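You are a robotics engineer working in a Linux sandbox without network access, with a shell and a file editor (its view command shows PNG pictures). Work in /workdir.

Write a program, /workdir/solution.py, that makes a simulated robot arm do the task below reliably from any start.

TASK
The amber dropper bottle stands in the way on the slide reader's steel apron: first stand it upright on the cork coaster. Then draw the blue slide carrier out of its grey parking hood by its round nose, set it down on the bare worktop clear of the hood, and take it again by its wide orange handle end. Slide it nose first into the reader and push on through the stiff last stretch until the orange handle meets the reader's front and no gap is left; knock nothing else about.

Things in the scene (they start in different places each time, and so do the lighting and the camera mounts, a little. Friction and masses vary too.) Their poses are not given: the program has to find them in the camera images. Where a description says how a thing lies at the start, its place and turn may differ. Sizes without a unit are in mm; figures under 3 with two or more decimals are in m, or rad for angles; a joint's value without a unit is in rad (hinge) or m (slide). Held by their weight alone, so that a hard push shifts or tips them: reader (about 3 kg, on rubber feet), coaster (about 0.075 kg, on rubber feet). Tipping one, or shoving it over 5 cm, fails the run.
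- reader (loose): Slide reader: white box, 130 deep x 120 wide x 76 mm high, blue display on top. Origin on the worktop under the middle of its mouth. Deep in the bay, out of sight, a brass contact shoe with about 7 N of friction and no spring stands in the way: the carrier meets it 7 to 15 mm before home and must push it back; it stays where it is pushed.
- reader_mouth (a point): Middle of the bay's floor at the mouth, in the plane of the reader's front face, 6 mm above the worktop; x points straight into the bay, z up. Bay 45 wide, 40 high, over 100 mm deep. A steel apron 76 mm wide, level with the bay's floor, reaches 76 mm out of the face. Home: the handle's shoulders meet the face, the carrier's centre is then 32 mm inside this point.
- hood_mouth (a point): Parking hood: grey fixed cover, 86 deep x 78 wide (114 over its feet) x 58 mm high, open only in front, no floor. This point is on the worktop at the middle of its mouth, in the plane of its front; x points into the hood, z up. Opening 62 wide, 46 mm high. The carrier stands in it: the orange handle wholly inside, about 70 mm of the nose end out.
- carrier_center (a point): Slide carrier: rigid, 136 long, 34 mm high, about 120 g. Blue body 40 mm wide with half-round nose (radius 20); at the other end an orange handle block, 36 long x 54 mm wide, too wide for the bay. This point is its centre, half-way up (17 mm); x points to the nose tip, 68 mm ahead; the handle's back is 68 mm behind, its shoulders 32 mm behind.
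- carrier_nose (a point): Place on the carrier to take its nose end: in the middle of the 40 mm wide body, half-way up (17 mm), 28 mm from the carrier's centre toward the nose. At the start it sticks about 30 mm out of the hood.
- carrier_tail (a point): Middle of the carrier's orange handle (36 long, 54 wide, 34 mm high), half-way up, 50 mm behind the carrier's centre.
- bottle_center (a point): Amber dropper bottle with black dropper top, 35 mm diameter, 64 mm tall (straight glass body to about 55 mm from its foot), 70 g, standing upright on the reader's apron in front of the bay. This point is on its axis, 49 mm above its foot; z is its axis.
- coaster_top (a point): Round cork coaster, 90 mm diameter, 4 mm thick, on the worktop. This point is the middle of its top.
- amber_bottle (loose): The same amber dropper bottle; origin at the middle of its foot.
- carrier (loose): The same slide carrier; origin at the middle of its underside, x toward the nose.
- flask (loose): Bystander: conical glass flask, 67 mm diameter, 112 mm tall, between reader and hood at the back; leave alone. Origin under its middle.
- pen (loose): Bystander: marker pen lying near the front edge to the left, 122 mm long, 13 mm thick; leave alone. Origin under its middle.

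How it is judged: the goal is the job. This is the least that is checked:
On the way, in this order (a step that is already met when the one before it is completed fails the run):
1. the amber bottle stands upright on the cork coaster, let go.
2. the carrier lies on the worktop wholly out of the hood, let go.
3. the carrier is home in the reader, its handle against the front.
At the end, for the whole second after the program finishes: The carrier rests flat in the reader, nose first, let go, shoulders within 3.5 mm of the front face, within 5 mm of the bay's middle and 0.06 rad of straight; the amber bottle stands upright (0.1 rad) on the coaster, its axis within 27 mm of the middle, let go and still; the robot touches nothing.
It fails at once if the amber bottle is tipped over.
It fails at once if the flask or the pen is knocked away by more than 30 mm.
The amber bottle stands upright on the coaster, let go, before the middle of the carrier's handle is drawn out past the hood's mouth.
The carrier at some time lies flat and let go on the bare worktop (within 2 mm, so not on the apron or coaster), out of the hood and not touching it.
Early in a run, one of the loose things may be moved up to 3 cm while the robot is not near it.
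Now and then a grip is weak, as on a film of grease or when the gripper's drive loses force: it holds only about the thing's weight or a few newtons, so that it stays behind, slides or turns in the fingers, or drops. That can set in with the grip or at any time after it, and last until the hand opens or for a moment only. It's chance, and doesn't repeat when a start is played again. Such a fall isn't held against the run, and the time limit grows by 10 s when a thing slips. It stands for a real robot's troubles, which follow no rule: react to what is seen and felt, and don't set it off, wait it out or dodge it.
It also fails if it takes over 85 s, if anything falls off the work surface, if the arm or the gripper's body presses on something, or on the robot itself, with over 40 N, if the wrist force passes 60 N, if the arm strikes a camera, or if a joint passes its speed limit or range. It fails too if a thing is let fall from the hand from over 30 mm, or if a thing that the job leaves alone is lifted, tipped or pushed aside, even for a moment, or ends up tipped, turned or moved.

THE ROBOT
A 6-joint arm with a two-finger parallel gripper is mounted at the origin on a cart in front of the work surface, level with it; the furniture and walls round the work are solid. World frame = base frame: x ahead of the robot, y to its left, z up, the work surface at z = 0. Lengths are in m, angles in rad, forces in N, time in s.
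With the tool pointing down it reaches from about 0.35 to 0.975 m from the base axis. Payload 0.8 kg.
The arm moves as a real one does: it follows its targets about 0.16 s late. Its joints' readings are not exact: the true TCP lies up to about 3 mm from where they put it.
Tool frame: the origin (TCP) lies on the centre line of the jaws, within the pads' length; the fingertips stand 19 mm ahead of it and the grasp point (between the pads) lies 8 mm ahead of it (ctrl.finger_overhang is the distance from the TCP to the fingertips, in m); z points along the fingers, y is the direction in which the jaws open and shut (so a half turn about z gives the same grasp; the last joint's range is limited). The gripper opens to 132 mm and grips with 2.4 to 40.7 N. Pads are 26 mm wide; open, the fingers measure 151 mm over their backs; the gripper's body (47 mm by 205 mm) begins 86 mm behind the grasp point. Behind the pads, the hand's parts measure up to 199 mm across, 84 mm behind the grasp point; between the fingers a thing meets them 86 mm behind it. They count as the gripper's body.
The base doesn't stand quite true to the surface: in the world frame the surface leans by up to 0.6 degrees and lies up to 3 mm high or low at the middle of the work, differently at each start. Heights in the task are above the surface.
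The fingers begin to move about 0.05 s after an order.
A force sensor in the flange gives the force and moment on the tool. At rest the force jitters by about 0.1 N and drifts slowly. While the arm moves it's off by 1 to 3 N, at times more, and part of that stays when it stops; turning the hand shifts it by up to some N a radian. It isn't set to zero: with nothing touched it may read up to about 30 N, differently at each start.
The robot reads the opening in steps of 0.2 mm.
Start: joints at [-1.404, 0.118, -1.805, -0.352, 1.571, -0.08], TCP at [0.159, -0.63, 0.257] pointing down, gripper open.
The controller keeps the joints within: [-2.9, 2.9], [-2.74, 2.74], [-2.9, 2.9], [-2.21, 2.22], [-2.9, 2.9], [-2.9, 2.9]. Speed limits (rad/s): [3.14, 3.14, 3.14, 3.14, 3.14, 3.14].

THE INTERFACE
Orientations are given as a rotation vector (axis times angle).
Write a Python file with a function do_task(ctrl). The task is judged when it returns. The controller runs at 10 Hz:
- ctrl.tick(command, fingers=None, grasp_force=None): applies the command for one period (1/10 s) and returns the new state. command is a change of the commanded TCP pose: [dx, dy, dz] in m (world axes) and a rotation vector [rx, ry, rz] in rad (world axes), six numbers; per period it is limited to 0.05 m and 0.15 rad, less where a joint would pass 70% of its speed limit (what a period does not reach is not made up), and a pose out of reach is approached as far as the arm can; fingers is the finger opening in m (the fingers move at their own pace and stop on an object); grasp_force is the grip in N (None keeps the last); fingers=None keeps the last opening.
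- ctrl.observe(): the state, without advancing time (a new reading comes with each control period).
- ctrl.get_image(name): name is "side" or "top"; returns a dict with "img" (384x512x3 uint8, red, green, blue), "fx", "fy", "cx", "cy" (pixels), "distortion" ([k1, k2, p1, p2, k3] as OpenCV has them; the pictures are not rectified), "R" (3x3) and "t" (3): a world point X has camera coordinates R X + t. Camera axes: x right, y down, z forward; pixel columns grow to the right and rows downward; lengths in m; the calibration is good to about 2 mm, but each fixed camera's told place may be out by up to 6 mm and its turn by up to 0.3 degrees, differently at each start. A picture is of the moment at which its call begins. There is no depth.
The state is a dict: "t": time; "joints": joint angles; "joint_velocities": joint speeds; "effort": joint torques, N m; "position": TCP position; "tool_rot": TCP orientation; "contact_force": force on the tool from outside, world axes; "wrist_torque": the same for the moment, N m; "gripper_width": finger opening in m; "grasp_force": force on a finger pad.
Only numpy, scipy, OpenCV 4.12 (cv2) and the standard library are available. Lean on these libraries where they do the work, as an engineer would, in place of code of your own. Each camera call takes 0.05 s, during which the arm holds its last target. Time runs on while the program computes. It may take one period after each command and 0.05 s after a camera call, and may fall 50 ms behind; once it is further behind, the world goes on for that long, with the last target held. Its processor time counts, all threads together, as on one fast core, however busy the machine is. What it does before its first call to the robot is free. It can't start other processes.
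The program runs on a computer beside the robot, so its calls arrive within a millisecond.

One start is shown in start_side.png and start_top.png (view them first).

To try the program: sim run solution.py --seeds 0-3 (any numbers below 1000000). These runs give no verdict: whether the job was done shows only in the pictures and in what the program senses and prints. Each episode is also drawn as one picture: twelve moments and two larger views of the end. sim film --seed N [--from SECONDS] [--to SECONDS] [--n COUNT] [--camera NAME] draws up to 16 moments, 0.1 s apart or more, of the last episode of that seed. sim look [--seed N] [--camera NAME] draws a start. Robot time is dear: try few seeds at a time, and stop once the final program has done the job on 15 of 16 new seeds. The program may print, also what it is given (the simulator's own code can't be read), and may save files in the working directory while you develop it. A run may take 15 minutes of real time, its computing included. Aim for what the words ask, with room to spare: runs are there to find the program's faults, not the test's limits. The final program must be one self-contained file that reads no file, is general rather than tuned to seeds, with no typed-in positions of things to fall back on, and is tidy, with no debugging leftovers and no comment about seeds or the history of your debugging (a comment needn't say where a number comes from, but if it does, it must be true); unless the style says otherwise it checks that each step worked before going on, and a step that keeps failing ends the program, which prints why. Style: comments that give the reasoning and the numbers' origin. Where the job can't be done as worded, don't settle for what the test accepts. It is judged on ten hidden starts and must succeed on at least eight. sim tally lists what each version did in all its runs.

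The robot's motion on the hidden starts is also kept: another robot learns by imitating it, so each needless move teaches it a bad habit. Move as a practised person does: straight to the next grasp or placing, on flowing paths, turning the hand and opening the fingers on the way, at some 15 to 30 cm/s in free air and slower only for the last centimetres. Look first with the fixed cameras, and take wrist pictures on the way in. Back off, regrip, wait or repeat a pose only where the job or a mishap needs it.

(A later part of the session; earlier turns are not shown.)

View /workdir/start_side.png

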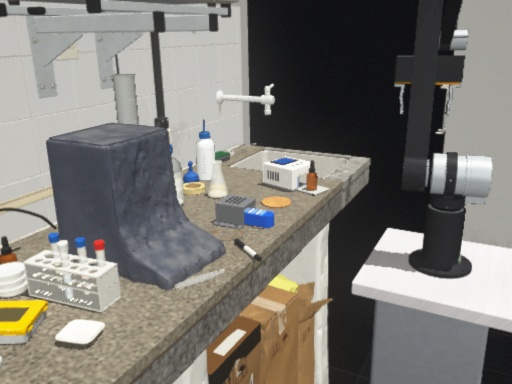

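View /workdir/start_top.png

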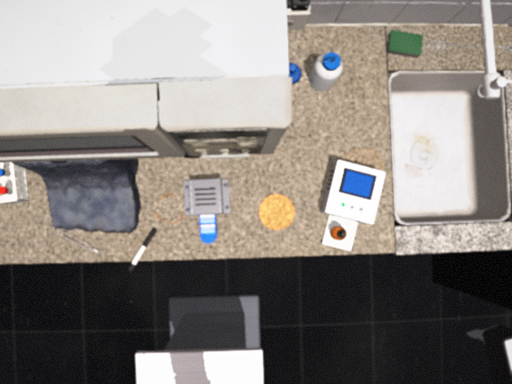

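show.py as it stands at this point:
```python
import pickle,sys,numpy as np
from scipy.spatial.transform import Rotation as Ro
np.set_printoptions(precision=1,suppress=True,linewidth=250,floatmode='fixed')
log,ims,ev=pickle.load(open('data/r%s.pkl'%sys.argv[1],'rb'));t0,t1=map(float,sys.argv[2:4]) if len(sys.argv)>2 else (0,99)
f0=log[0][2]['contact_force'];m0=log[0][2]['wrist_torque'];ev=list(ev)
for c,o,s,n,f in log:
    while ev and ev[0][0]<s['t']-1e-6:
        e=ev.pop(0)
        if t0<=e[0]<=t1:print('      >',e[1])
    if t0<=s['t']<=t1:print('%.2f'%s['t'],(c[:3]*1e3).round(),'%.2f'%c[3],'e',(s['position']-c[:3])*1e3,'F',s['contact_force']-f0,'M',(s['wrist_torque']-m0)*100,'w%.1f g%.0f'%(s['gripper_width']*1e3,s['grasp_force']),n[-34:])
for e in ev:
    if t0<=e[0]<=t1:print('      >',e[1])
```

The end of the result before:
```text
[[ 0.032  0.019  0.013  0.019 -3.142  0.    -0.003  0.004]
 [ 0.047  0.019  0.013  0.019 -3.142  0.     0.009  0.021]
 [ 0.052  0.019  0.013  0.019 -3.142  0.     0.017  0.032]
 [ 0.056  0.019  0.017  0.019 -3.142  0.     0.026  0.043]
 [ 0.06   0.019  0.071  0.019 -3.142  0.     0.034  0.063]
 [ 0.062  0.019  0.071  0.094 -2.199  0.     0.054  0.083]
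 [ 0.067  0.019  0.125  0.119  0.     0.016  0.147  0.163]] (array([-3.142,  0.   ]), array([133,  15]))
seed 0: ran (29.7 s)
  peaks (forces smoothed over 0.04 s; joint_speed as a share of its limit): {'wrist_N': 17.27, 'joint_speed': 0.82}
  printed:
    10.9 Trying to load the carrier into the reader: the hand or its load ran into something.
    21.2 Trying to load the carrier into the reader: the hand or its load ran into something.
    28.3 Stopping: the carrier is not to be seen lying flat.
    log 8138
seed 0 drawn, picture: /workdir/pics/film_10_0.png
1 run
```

```bash
cd /workdir; python3 show.py 8138 0 12.5
```

View /workdir/pics/film_10_0.png

```text
      > fit ['PLATE_EDGES'] [  158.7  -626.9 -1322.8] d[0. 0. 0.] sup 0.00 seen 0.00
      > fit ['COASTER_EDGES'] [ 468.4 -157.6    0. ] d[0.4 0.4 0. ] sup 1.00 seen 1.00
      > fit ['COASTER_EDGES'] [ 423.4 -256.1   -0. ] d[-0.6  3.9 -0. ] sup 0.09 seen 1.00
      > fit ['BOTTLE_EDGES'] [ 445.4 -294.5   -0. ] d[ 1.4  1.5 -0. ] sup 1.00 seen 1.00
      > fit ['BOTTLE_EDGES'] [ 440.7 -161.8   -0. ] d[ 2.7  0.2 -0. ] sup 0.21 seen 1.00
      > fit ['READER_EDGES'] [ 482.4 -294.8 -350. ] d[-0.5 -1.5  0. ] sup 0.96 seen 1.00
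      > fit ['NOSE_EDGES'] [  481.2    16.4 -3026.8] d[ 1.2  1.2 53.2] sup 0.95 seen 1.00
      > fit ['NOSE_EDGES'] [ 399.    22.1 -279.5] d[-11.5  -1.1 140.5] sup 0.38 seen 1.00
      > fit ['HOOD_EDGES'] [480.7  14.5 110.9] d[-2.4 -2.1 -3.9] sup 0.96 seen 1.00
0.15 [ 161.0 -628.0  256.0] -1.32 e [ -3.6   6.2 -10.2] F [0.0 0.0 0.0] M [0.0 0.0 0.0] w127.8 g0 move_bottle/reach/travel/follow
0.25 [ 167.0 -621.0  254.0] -1.30 e [-9.0 -2.8 -3.8] F [ 0.1 -0.6  0.5] M [-2.2 -0.1  0.2] w110.0 g0 move_bottle/reach/travel/follow
0.35 [ 177.0 -609.0  249.0] -1.26 e [-18.5 -13.8   3.7] F [-0.6  0.3  1.6] M [-3.7  1.8  0.3] w89.8 g0 move_bottle/reach/travel/follow
0.45 [ 190.0 -593.0  243.0] -1.22 e [-20.3 -20.6   7.6] F [ 0.4 -0.8  2.1] M [-3.1  2.0  0.6] w73.3 g0 move_bottle/reach/travel/follow
0.55 [ 206.0 -575.0  237.0] -1.17 e [-21.6 -24.1   8.8] F [-0.8 -0.2 -1.1] M [-1.9  3.3  0.7] w70.4 g0 move_bottle/reach/travel/follow
0.65 [ 221.0 -557.0  230.0] -1.11 e [-23.9 -26.0   9.6] F [-1.9  1.1  0.9] M [-3.0  7.5  0.0] w70.1 g0 move_bottle/reach/travel/follow
0.75 [ 236.0 -540.0  224.0] -1.06 e [-23.0 -26.0   9.8] F [-3.5 -1.8  1.9] M [-2.8  4.1 -0.2] w70.1 g0 move_bottle/reach/travel/follow
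0.85 [ 251.0 -522.0  217.0] -1.01 e [-22.7 -26.1  10.0] F [-1.2 -2.1  0.9] M [-5.1  4.2 -1.0] w70.1 g0 move_bottle/reach/travel/follow
0.95 [ 267.0 -504.0  211.0] -0.96 e [-22.7 -26.1  10.1] F [-2.7 -2.0 -0.3] M [-5.9  6.8 -1.4] w70.1 g0 move_bottle/reach/travel/follow
1.05 [ 282.0 -486.0  204.0] -0.91 e [-22.7 -26.2  10.2] F [-2.4 -0.5  1.0] M [-7.8  6.7 -2.0] w70.1 g0 move_bottle/reach/travel/follow
1.15 [ 297.0 -468.0  197.0] -0.85 e [-22.7 -26.2  10.4] F [-1.7 -0.6  0.6] M [-10.1   7.7  -2.2] w70.1 g0 move_bottle/reach/travel/follow
1.25 [ 313.0 -450.0  191.0] -0.80 e [-22.7 -26.2  10.4] F [-3.4 -0.6  0.7] M [-11.6   7.8  -3.4] w70.1 g0 move_bottle/reach/travel/follow
1.35 [ 328.0 -432.0  184.0] -0.75 e [-22.7 -26.3  10.5] F [-3.8  0.3 -1.3] M [-12.4   8.6  -3.6] w70.1 g0 move_bottle/reach/travel/follow
1.45 [ 343.0 -414.0  178.0] -0.70 e [-22.7 -26.3  10.6] F [-3.7 -2.5  0.5] M [-14.5   9.3  -4.3] w70.1 g0 move_bottle/reach/travel/follow
1.55 [ 358.0 -396.0  171.0] -0.65 e [-22.7 -26.4  10.6] F [-4.0 -0.1  1.0] M [-15.2   9.5  -4.4] w70.1 g0 move_bottle/reach/travel/follow
1.65 [ 374.0 -379.0  164.0] -0.59 e [-22.8 -26.4  10.7] F [-3.7 -0.0  1.9] M [-17.3   7.9  -5.6] w70.1 g0 move_bottle/reach/travel/follow
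      > fit ['PLATE_EDGES'] [ 351.8 -404.4 -686.4] d[  0.8   0.8 -15.2] sup 0.99 seen 1.00
      > fit ['BOTTLE_EDGES'] [ 445.3 -294.6   -0. ] d[-0. -0. -0.] sup 1.00 seen 1.00
      > fit ['READER_EDGES'] [ 482.4 -294.8 -349.6] d[-0.  -0.   0.4] sup 0.96 seen 1.00
1.80 [ 389.0 -361.0  158.0] -0.54 e [-15.0 -17.6  10.6] F [-5.4 -0.7 -0.0] M [-19.6  10.4  -6.2] w70.1 g0 move_bottle/reach/travel/follow
1.90 [ 403.0 -344.0  151.0] -0.49 e [-16.7 -21.0  14.2] F [-4.0 -1.9  0.9] M [-22.5   9.7  -6.0] w70.1 g0 move_bottle/reach/travel/follow
2.00 [ 416.0 -329.0  146.0] -0.44 e [-15.7 -19.1  13.6] F [-4.4 -1.7  0.9] M [-16.7   6.3  -6.0] w70.1 g0 move_bottle/reach/travel/follow
2.10 [ 426.0 -317.0  141.0] -0.40 e [-14.5 -17.1  12.6] F [-5.9 -2.2  1.6] M [-27.2  14.1  -7.0] w70.1 g0 move_bottle/reach/travel/follow
2.20 [ 433.0 -309.0  134.0] -0.38 e [-7.0 -8.4 14.3] F [-6.2 -1.3  0.9] M [-12.5   4.0  -6.9] w70.1 g0 move_bottle/reach/travel/follow
2.30 [ 437.0 -305.0  121.0] -0.36 e [-4.9 -7.1 21.1] F [-5.7 -1.1  1.8] M [-25.4   9.9  -7.9] w70.1 g0 move_bottle/reach/travel/follow
2.40 [ 440.0 -301.0  100.0] -0.35 e [-2.7 -4.7 28.8] F [-5.3 -2.0  0.2] M [-23.2   7.2  -7.9] w70.1 g0 move_bottle/reach/travel/follow
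2.50 [ 442.0 -299.0   81.0] -0.34 e [-1.3 -2.6 30.1] F [-6.2 -2.3  0.5] M [-26.4   8.9  -8.4] w70.1 g0 move_bottle/reach/travel/follow
2.60 [ 443.0 -297.0   66.0] -0.34 e [-0.5 -0.9 26.2] F [-6.1 -3.1  0.4] M [-26.7   8.9  -8.3] w70.1 g0 move_bottle/reach/travel/follow
2.70 [ 444.0 -296.0   56.0] -0.34 e [ 0.0  0.1 20.6] F [-5.7 -1.3 -0.5] M [-26.8   9.5  -8.5] w70.1 g0 move_bottle/reach/travel/follow
2.80 [ 444.0 -296.0   49.0] -0.34 e [ 0.4  0.8 14.6] F [-4.8 -2.3 -0.5] M [-27.5   8.8  -8.7] w70.1 g0 move_bottle/reach/travel/follow
2.90 [ 445.0 -295.0   47.0] -0.33 e [0.7 0.8 8.4] F [-5.0 -2.8  0.8] M [-26.1   8.0  -9.0] w70.1 g0 move_bottle/reach/travel/follow
3.00 [ 445.0 -295.0   47.0] -0.33 e [0.6 0.6 3.7] F [-5.9 -3.3  0.7] M [-26.4   8.5  -8.9] w70.1 g0 move_bottle/settle
3.10 [ 445.0 -295.0   47.0] -0.33 e [0.7 0.3 2.0] F [-5.1 -1.7  0.7] M [-26.8   7.7  -8.6] w70.1 g0 move_bottle/settle
3.20 [ 445.0 -295.0   47.0] -0.33 e [0.7 0.2 1.4] F [-5.7 -2.6  0.7] M [-27.5   8.2  -9.1] w65.6 g0 move_bottle/grip
      > fit ['PLATE_EDGES'] [ 446.6 -294.2 -352.6] d[ 0.9  0.1 -4.5] sup 0.99 seen 1.00
      > fit ['COASTER_EDGES'] [ 468.5 -157.7   -0. ] d[ 0.  -0.1 -0. ] sup 1.00 seen 0.87
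      > fit ['CARRIER_EDGES'] [  481.3    16.3 -3030.3] d[ 0.2 -0.1 -3.5] sup 0.95 seen 0.45
3.35 [ 445.0 -295.0   47.0] -0.33 e [0.5 0.3 0.9] F [-5.6 -2.5  1.1] M [-26.8   8.9  -9.0] w37.6 g0 move_bottle/grip
3.45 [ 445.0 -295.0   47.0] -0.33 e [0.5 0.3 0.8] F [-5.8 -2.2  1.1] M [-22.8  13.0  -8.9] w34.2 g20 move_bottle/grip
3.55 [ 445.0 -295.0   47.0] -0.33 e [0.5 0.2 0.8] F [-5.7 -2.3  1.6] M [-21.7  13.8  -9.1] w34.2 g20 move_bottle/grip
      > amber_top 53.0 z 47.8
3.70 [ 445.0 -295.0   50.0] -0.33 e [ 0.4 -0.4 -2.7] F [-6.0 -2.0  1.5] M [-21.1  13.8  -8.3] w34.2 g20 _bottle/carry_bottle/travel/follow
3.80 [ 445.0 -291.0   58.0] -0.33 e [-1.0 -4.1 -9.7] F [-4.8 -3.1  0.5] M [-30.5   1.1  -8.6] w34.2 g20 _bottle/carry_bottle/travel/follow
3.90 [ 447.0 -279.0   60.0] -0.33 e [ -6.2 -14.0  -9.7] F [-5.6 -2.8 -1.8] M [-26.2   9.4  -9.5] w34.2 g20 _bottle/carry_bottle/travel/follow
4.00 [ 450.0 -262.0   60.0] -0.33 e [ -9.6 -29.6  -3.3] F [-7.3 -3.5 -0.3] M [-41.5  12.1  -9.2] w34.2 g20 _bottle/carry_bottle/travel/follow
      > amber_top 62.0 z 56.7
4.15 [ 453.0 -246.0   60.0] -0.33 e [ -3.6 -18.5  -1.3] F [-5.6 -3.3 -0.8] M [-26.6   8.8  -8.8] w34.2 g20 _bottle/carry_bottle/travel/follow
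4.25 [ 455.0 -229.0   60.0] -0.33 e [ -2.7 -20.6  -0.3] F [-5.0 -3.3  0.4] M [-26.5   1.7  -9.8] w34.2 g20 _bottle/carry_bottle/travel/follow
      > amber_top 65.0 z 59.7
4.40 [ 458.0 -212.0   60.0] -0.33 e [ -2.4 -16.7  -0.2] F [-6.4 -1.5 -0.2] M [-21.4   3.9  -9.9] w34.2 g20 _bottle/carry_bottle/travel/follow
4.50 [ 461.0 -196.0   59.0] -0.33 e [ -3.9 -22.8   1.0] F [-5.4 -2.7 -0.7] M [-29.2   7.1  -9.7] w34.2 g20 _bottle/carry_bottle/travel/follow
4.60 [ 463.0 -180.0   59.0] -0.33 e [ -5.0 -25.6   1.1] F [-5.1 -2.1 -0.3] M [-28.7  10.2  -9.3] w34.2 g20 _bottle/carry_bottle/travel/follow
      > amber_top 65.0 z 59.8
4.75 [ 465.0 -168.0   58.0] -0.33 e [ -2.6 -15.6   1.6] F [-6.3 -3.9  0.7] M [-27.7   8.2  -9.6] w34.2 g20 _bottle/carry_bottle/travel/follow
4.85 [ 466.0 -161.0   54.0] -0.33 e [-0.1 -8.7  4.6] F [-4.8 -2.6 -0.7] M [-18.8   1.5  -9.0] w34.2 g20 _bottle/carry_bottle/travel/follow
4.95 [ 467.0 -159.0   51.0] -0.33 e [-0.4 -5.2  6.0] F [-5.4 -2.2 -0.7] M [-28.5  11.0  -8.6] w34.2 g20 _bottle/carry_bottle/travel/follow
      > amber_top 62.0 z 57.0
      > fit ['PLATE_EDGES'] [ 468.8 -160.9 -347.5] d[1.3 2.4 3.6] sup 1.00 seen 1.00
      > fit ['COASTER_EDGES'] [ 468.3 -157.2   -0. ] d[-0.2  0.5 -0. ] sup 1.00 seen 0.17
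5.15 [ 467.0 -159.0   50.0] -0.33 e [ 0.3 -1.0  4.4] F [-6.8 -2.7 -0.8] M [-27.1  10.9  -8.8] w34.2 g20 move_bottle/w/touch_down
5.25 [ 467.0 -159.0   48.0] -0.33 e [ 0.5 -0.5  4.1] F [-5.9 -3.5  0.2] M [-27.1   8.4  -9.0] w34.2 g20 move_bottle/w/touch_down
5.35 [ 467.0 -159.0   47.0] -0.33 e [ 0.2 -0.4  3.4] F [-5.5 -1.9  0.6] M [-26.9   8.6  -8.7] w34.2 g20 move_bottle/w/touch_down
5.45 [ 467.0 -159.0   45.0] -0.33 e [-0.0 -0.4  2.9] F [-5.8 -2.4  0.2] M [-26.3   8.1  -9.0] w34.2 g20 move_bottle/w/touch_down
5.55 [ 467.0 -159.0   44.0] -0.33 e [-0.1 -0.5  2.7] F [-5.6 -2.4  0.8] M [-26.0   8.1  -9.2] w34.2 g20 move_bottle/w/touch_down
5.65 [ 467.0 -159.0   43.0] -0.33 e [ 1.2 -1.0  4.1] F [-7.5 -1.6  4.3] M [-12.3  36.0  -8.7] w34.2 g20 move_bottle/w/touch_down
5.75 [ 467.0 -159.0   47.0] -0.33 e [ 1.9 -1.3 -0.0] F [-6.9 -2.0  5.0] M [-11.0  38.0  -8.6] w34.2 g20 move_bottle/w/touch_down
      > touch_down 46.7
5.85 [ 467.0 -159.0   47.0] -0.33 e [ 0.5 -1.0 -1.4] F [-4.7 -3.0  0.5] M [-28.6   3.6  -8.9] w38.7 g0 move_bottle/release
5.95 [ 467.0 -159.0   47.0] -0.33 e [-2.3  0.2 -3.7] F [-5.2 -2.4  0.5] M [-25.6   9.4  -9.2] w56.5 g0 move_bottle/release
6.05 [ 467.0 -159.0   47.0] -0.33 e [-1.3  0.1 -2.5] F [-5.7 -2.4  1.0] M [-27.1   7.3  -9.0] w68.2 g0 move_bottle/release
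      > fit ['PLATE_EDGES'] [ 468.6 -158.2 -350.5] d[-0.5 -2.7  0. ] sup 1.00 seen 1.00
      > fit ['COASTER_EDGES'] [ 468.4 -157.3   -0. ] d[-0.1  0.4 -0. ] sup 1.00 seen 0.24
      > fit ['CARRIER_EDGES'] [  481.3    16.3 -3031.6] d[-0.  -0.  -1.2] sup 0.95 seen 0.45
6.20 [ 467.0 -158.0   50.0] -0.33 e [-1.2 -0.3 -4.8] F [-5.4 -2.5  0.9] M [-28.4   4.7  -9.0] w68.7 g0 r/rest_carrier/reach/travel/follow
6.30 [ 467.0 -156.0   60.0] -0.33 e [ -2.3  -1.1 -12.7] F [-6.4 -3.0 -0.0] M [-27.1   7.9  -9.5] w68.1 g0 r/rest_carrier/reach/travel/follow
6.40 [ 466.0 -153.0   77.0] -0.32 e [ -2.8  -2.6 -22.1] F [-5.8 -2.6 -0.5] M [-28.1   4.9  -9.1] w68.1 g0 r/rest_carrier/reach/travel/follow
6.50 [ 466.0 -150.0   99.0] -0.31 e [ -5.2  -3.4 -32.1] F [-7.3 -2.7 -0.8] M [-28.3   8.9 -10.2] w68.1 g0 r/rest_carrier/reach/travel/follow
6.60 [ 466.0 -147.0  117.0] -0.30 e [ -4.6  -3.9 -31.6] F [-6.4 -3.3  0.0] M [-28.7   6.8  -9.5] w68.1 g0 r/rest_carrier/reach/travel/follow
6.70 [ 465.0 -144.0  130.0] -0.29 e [ -3.6  -4.2 -26.0] F [-3.8 -2.7  1.7] M [-28.0   6.1  -9.7] w68.1 g0 r/rest_carrier/reach/travel/follow
6.80 [ 465.0 -137.0  137.0] -0.28 e [ -3.3  -7.5 -18.0] F [-6.2 -3.1  0.5] M [-28.4   7.9 -10.0] w68.1 g0 r/rest_carrier/reach/travel/follow
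6.90 [ 464.0 -123.0  138.0] -0.24 e [ -3.1 -16.6  -9.5] F [-6.6 -3.1  2.6] M [-28.9   6.2  -9.6] w68.1 g0 r/rest_carrier/reach/travel/follow
7.00 [ 462.0 -104.0  138.0] -0.19 e [ -1.5 -27.5  -3.9] F [-6.2 -2.5  0.5] M [-28.5   8.8 -10.5] w68.1 g0 r/rest_carrier/reach/travel/follow
      > amber_top 52.0 z 134.1
7.15 [460.0 -87.0 135.0] -0.14 e [  5.7 -22.3   7.1] F [-5.0 -2.6  2.7] M [-34.4   3.4  -9.9] w68.1 g0 r/rest_carrier/reach/travel/follow
7.25 [459.0 -70.0 125.0] -0.10 e [  4.5 -21.9  13.2] F [-7.1 -2.6 -0.6] M [-32.7   8.4 -11.0] w68.1 g0 r/rest_carrier/reach/travel/follow
7.35 [457.0 -50.0 111.0] -0.04 e [  3.9 -25.8  20.1] F [-5.7 -3.6  2.1] M [-33.0  10.2 -11.7] w68.1 g0 r/rest_carrier/reach/travel/follow
7.45 [455.0 -31.0  97.0] 0.01 e [  5.2 -27.6  24.5] F [-7.1 -2.2  1.2] M [-35.9   3.8 -12.3] w68.1 g0 r/rest_carrier/reach/travel/follow
7.55 [453.0 -13.0  84.0] 0.06 e [  4.2 -25.2  22.8] F [-5.7 -3.6  0.2] M [-35.0   6.2 -12.4] w68.1 g0 r/rest_carrier/reach/travel/follow
7.65 [452.0   1.0  74.0] 0.09 e [  4.1 -20.0  20.5] F [-8.3 -5.1  0.3] M [-38.1   4.2 -13.5] w68.1 g0 r/rest_carrier/reach/travel/follow
7.75 [451.0  10.0  65.0] 0.12 e [  3.5 -12.4  19.2] F [-8.4 -4.2  1.2] M [-41.1   4.2 -13.4] w68.1 g0 r/rest_carrier/reach/travel/follow
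7.85 [451.0  12.0  51.0] 0.13 e [ 3.3 -3.7 22.5] F [-6.4 -3.9  1.3] M [-33.7   2.7 -13.7] w68.1 g0 r/rest_carrier/reach/travel/follow
7.95 [451.0  13.0  40.0] 0.13 e [ 2.7  1.4 21.7] F [-7.6 -4.3  1.3] M [-39.3   3.6 -13.3] w68.1 g0 r/rest_carrier/reach/travel/follow
8.05 [451.0  13.0  33.0] 0.13 e [ 2.1  3.5 16.9] F [-7.3 -4.1 -0.4] M [-40.1   1.8 -14.7] w68.1 g0 r/rest_carrier/reach/travel/follow
8.15 [451.0  13.0  31.0] 0.13 e [ 2.1  4.3 11.0] F [-7.9 -5.0  0.6] M [-38.3   2.2 -14.2] w68.1 g0 r/rest_carrier/reach/travel/follow
8.25 [451.0  13.0  31.0] 0.13 e [1.4 3.1 5.5] F [-7.1 -5.5  0.9] M [-41.1   3.1 -14.0] w68.1 g0 load_carrier/rest_carrier/settle
8.35 [451.0  13.0  31.0] 0.13 e [0.8 3.0 2.9] F [-7.7 -5.4  1.5] M [-40.0   2.4 -14.4] w68.1 g0 load_carrier/rest_carrier/settle
8.45 [451.0  13.0  31.0] 0.13 e [0.6 2.7 1.9] F [-7.5 -4.5  1.3] M [-38.6   2.6 -13.9] w68.1 g0 load_carrier/rest_carrier/settle
8.55 [451.0  13.0  31.0] 0.13 e [0.3 1.5 1.2] F [-7.2 -4.7  0.5] M [-39.1   1.5 -14.6] w68.1 g0 load_carrier/rest_carrier/settle
8.65 [451.0  13.0  31.0] 0.13 e [0.1 0.7 0.8] F [-7.1 -5.5  0.3] M [-39.4   1.6 -14.7] w63.6 g0 load_carrier/rest_carrier/grip
8.75 [451.0  13.0  31.0] 0.13 e [-0.0  0.1  0.6] F [-7.0 -4.6  0.5] M [-38.9   1.7 -14.6] w45.7 g0 load_carrier/rest_carrier/grip
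8.85 [451.0  13.0  31.0] 0.13 e [-0.1 -0.4  0.6] F [-7.2 -4.5  1.0] M [-38.0   5.6 -14.9] w40.0 g40 load_carrier/rest_carrier/grip
8.95 [451.0  13.0  31.0] 0.13 e [-0.1 -0.4  0.6] F [-8.0 -4.2  1.7] M [-38.2  10.6 -14.5] w40.0 g40 load_carrier/rest_carrier/grip
9.05 [449.0  12.0  33.0] 0.13 e [ 2.1 -0.2 -1.5] F [-7.3 -4.7  1.4] M [-39.2   1.6 -14.4] w40.0 g40 load_carrier/rest_carrier/follow
9.15 [441.0  11.0  36.0] 0.13 e [ 8.1  0.4 -4.8] F [-5.7 -4.7  0.4] M [-41.0 -17.0 -14.3] w40.0 g40 load_carrier/rest_carrier/follow
9.25 [430.0  10.0  37.0] 0.13 e [11.4  1.0 -4.4] F [-6.5 -4.8 -0.7] M [-39.5   0.7 -14.6] w40.0 g40 load_carrier/rest_carrier/follow
9.35 [419.0   9.0  37.0] 0.13 e [12.8  1.3 -3.0] F [-6.3 -4.8 -1.5] M [-39.8   4.1 -15.4] w40.0 g40 load_carrier/rest_carrier/follow
9.45 [408.0   8.0  37.0] 0.13 e [14.5  1.3 -1.1] F [-6.6 -4.6 -0.3] M [-40.5   3.4 -14.2] w40.0 g40 load_carrier/rest_carrier/follow
9.55 [397.0   6.0  37.0] 0.13 e [14.9  1.4 -0.3] F [-6.6 -4.7 -1.5] M [-39.8   5.9 -14.7] w40.0 g40 load_carrier/rest_carrier/follow
9.65 [386.0   5.0  37.0] 0.13 e [15.3  1.3  0.2] F [-6.1 -5.9 -0.6] M [-40.9   6.0 -14.5] w40.0 g40 load_carrier/rest_carrier/follow
9.75 [377.0   4.0  37.0] 0.13 e [14.2  1.1  0.5] F [-7.2 -5.4 -1.0] M [-40.0   6.4 -14.2] w40.0 g40 load_carrier/rest_carrier/follow
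9.85 [371.0   4.0  37.0] 0.13 e [10.2  0.4  0.5] F [-7.1 -4.6 -0.4] M [-38.5   7.7 -14.3] w40.0 g40 load_carrier/rest_carrier/follow
9.95 [369.0   3.0  37.0] 0.13 e [ 5.1 -1.0  0.5] F [-7.5 -4.4 -1.3] M [-39.3   8.2 -14.1] w40.0 g40 load_carrier/rest_carrier/follow
10.05 [369.0   3.0  37.0] 0.13 e [ 1.6 -1.2  0.6] F [-7.4 -4.2 -1.5] M [-38.5   8.5 -13.9] w40.0 g40 load_carrier/rest_carrier/settle
      > fit ['PLATE_EDGES'] [373.2   4.1 110.7] d[ 0.3  0.4 -0.3] sup 1.00 seen 1.00
      > fit ['CARRIER_EDGES'] [ 398.9    6.6 3223.3] d[ -0.    0.5 -29. ] sup 1.00 seen 0.56
      > check_hold 26.1
10.20 [370.0   2.0  40.0] 0.12 e [-0.7  1.1 -1.8] F [-7.0 -4.6 -1.3] M [-39.3   6.0 -14.5] w40.0 g40 carrier/rest_carrier/travel/follow
10.30 [373.0  -3.0  44.0] 0.09 e [-4.7  5.5 -4.9] F [-6.6 -5.0 -0.5] M [-39.2   3.8 -14.3] w40.0 g40 carrier/rest_carrier/travel/follow
10.40 [380.0 -13.0  45.0] 0.04 e [-12.9  13.4  -6.3] F [-7.9 -3.1 -1.3] M [-30.6  10.4 -13.7] w40.0 g40 carrier/rest_carrier/travel/follow
10.50 [389.0 -25.0  45.0] -0.04 e [-15.5  16.4  -3.4] F [-7.1 -4.7  0.0] M [-37.3  12.4 -12.9] w40.0 g40 carrier/rest_carrier/travel/follow
10.60 [397.0 -36.0  46.0] -0.12 e [-13.5  17.2  -0.2] F [-6.3 -4.2  0.7] M [-32.5  30.5 -12.5] w40.0 g40 carrier/rest_carrier/travel/follow
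10.70 [405.0 -47.0  46.0] -0.20 e [-19.2  17.4  -4.3] F [-16.6  -3.4   5.6] M [ 18.0 218.5  63.9] w39.9 g39 carrier/rest_carrier/travel/follow
10.80 [413.0 -56.0  47.0] -0.29 e [-27.6  23.6 -11.8] F [-24.5   1.7   5.0] M [ 66.9 264.6  61.9] w39.9 g40 carrier/rest_carrier/travel/follow
10.90 [385.0 -32.0  35.0] -0.29 e [  4.9 -16.5   1.2] F [-8.3 -3.6 -2.6] M [-34.4  45.3 -31.2] w39.9 g40 er/rest_carrier/travel/follow/halt
11.00 [385.0 -32.0  33.0] -0.29 e [ 16.1 -17.4  13.0] F [-3.0 -4.5  2.0] M [-34.4 -20.9   2.3] w39.9 g40 recover_carrier/w/touch_down
11.10 [385.0 -32.0  32.0] -0.29 e [ 3.0 -4.9  3.7] F [-10.2  -3.4   1.5] M [-27.7   9.8 -10.3] w39.9 g40 recover_carrier/w/touch_down
11.20 [385.0 -32.0  36.0] -0.29 e [ 3.8 -2.3  0.8] F [-6.5 -1.0 -0.8] M [-15.8   6.9  -9.8] w39.9 g40 recover_carrier/w/touch_down
      > touch_down 35.6
11.30 [385.0 -32.0  36.0] -0.29 e [ 1.7 -4.1  0.6] F [-6.4 -3.1  1.0] M [-27.1   8.6  -9.2] w44.4 g0 recover_carrier/release
11.40 [385.0 -32.0  36.0] -0.29 e [ 2.0 -2.2  1.6] F [-5.8 -2.9  0.8] M [-27.9   7.4  -9.3] w62.2 g0 recover_carrier/release
11.50 [385.0 -32.0  36.0] -0.29 e [ 0.7 -0.5  0.8] F [-6.1 -2.5 -0.5] M [-28.3   9.1  -9.6] w74.2 g0 recover_carrier/release
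11.60 [385.0 -32.0  39.0] -0.29 e [ 0.3 -0.1 -2.2] F [-6.0 -2.6  0.5] M [-29.1   7.6  -9.7] w75.8 g0 ier/stand_back/reach/travel/follow
11.70 [385.0 -32.0  48.0] -0.29 e [-0.6  0.3 -9.6] F [-5.9 -3.1  0.3] M [-29.0   6.0 -10.2] w75.9 g0 ier/stand_back/reach/travel/follow
11.80 [384.0 -32.0  61.0] -0.28 e [ -1.5   0.5 -17.6] F [-5.7 -2.5  0.5] M [-28.4   5.3  -9.7] w75.9 g0 ier/stand_back/reach/travel/follow
11.90 [379.0 -32.0  72.0] -0.25 e [  0.9   0.8 -18.9] F [-5.0 -3.2  0.0] M [-29.0   5.3 -10.7] w76.1 g0 ier/stand_back/reach/travel/follow
12.00 [368.0 -31.0  82.0] -0.20 e [  8.5   0.6 -17.8] F [-5.5 -3.7 -0.8] M [-30.8   6.5 -11.0] w76.1 g0 ier/stand_back/reach/travel/follow
12.10 [355.0 -30.0  93.0] -0.13 e [ 16.8   0.1 -15.1] F [-5.5 -3.1 -0.1] M [-32.0   2.2 -10.4] w76.1 g0 ier/stand_back/reach/travel/follow
12.20 [345.0 -29.0 103.0] -0.08 e [ 16.1   0.5 -13.9] F [-6.0 -4.2  1.8] M [-31.1   7.6 -11.5] w76.1 g0 ier/stand_back/reach/travel/follow
12.30 [337.0 -28.0 110.0] -0.04 e [ 13.9   0.8 -11.1] F [-7.0 -3.0 -0.1] M [-33.9   6.1 -11.9] w76.1 g0 ier/stand_back/reach/travel/follow
12.40 [331.0 -28.0 116.0] -0.01 e [10.8  1.1 -8.2] F [-7.9 -3.1 -0.5] M [-35.2   7.0 -12.2] w76.1 g0 ier/stand_back/reach/travel/follow
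12.50 [327.0 -28.0 119.0] 0.01 e [ 7.4  1.5 -5.2] F [-6.8 -2.9  0.4] M [-36.2   4.7 -13.3] w76.1 g0 ier/stand_back/reach/travel/follow
```

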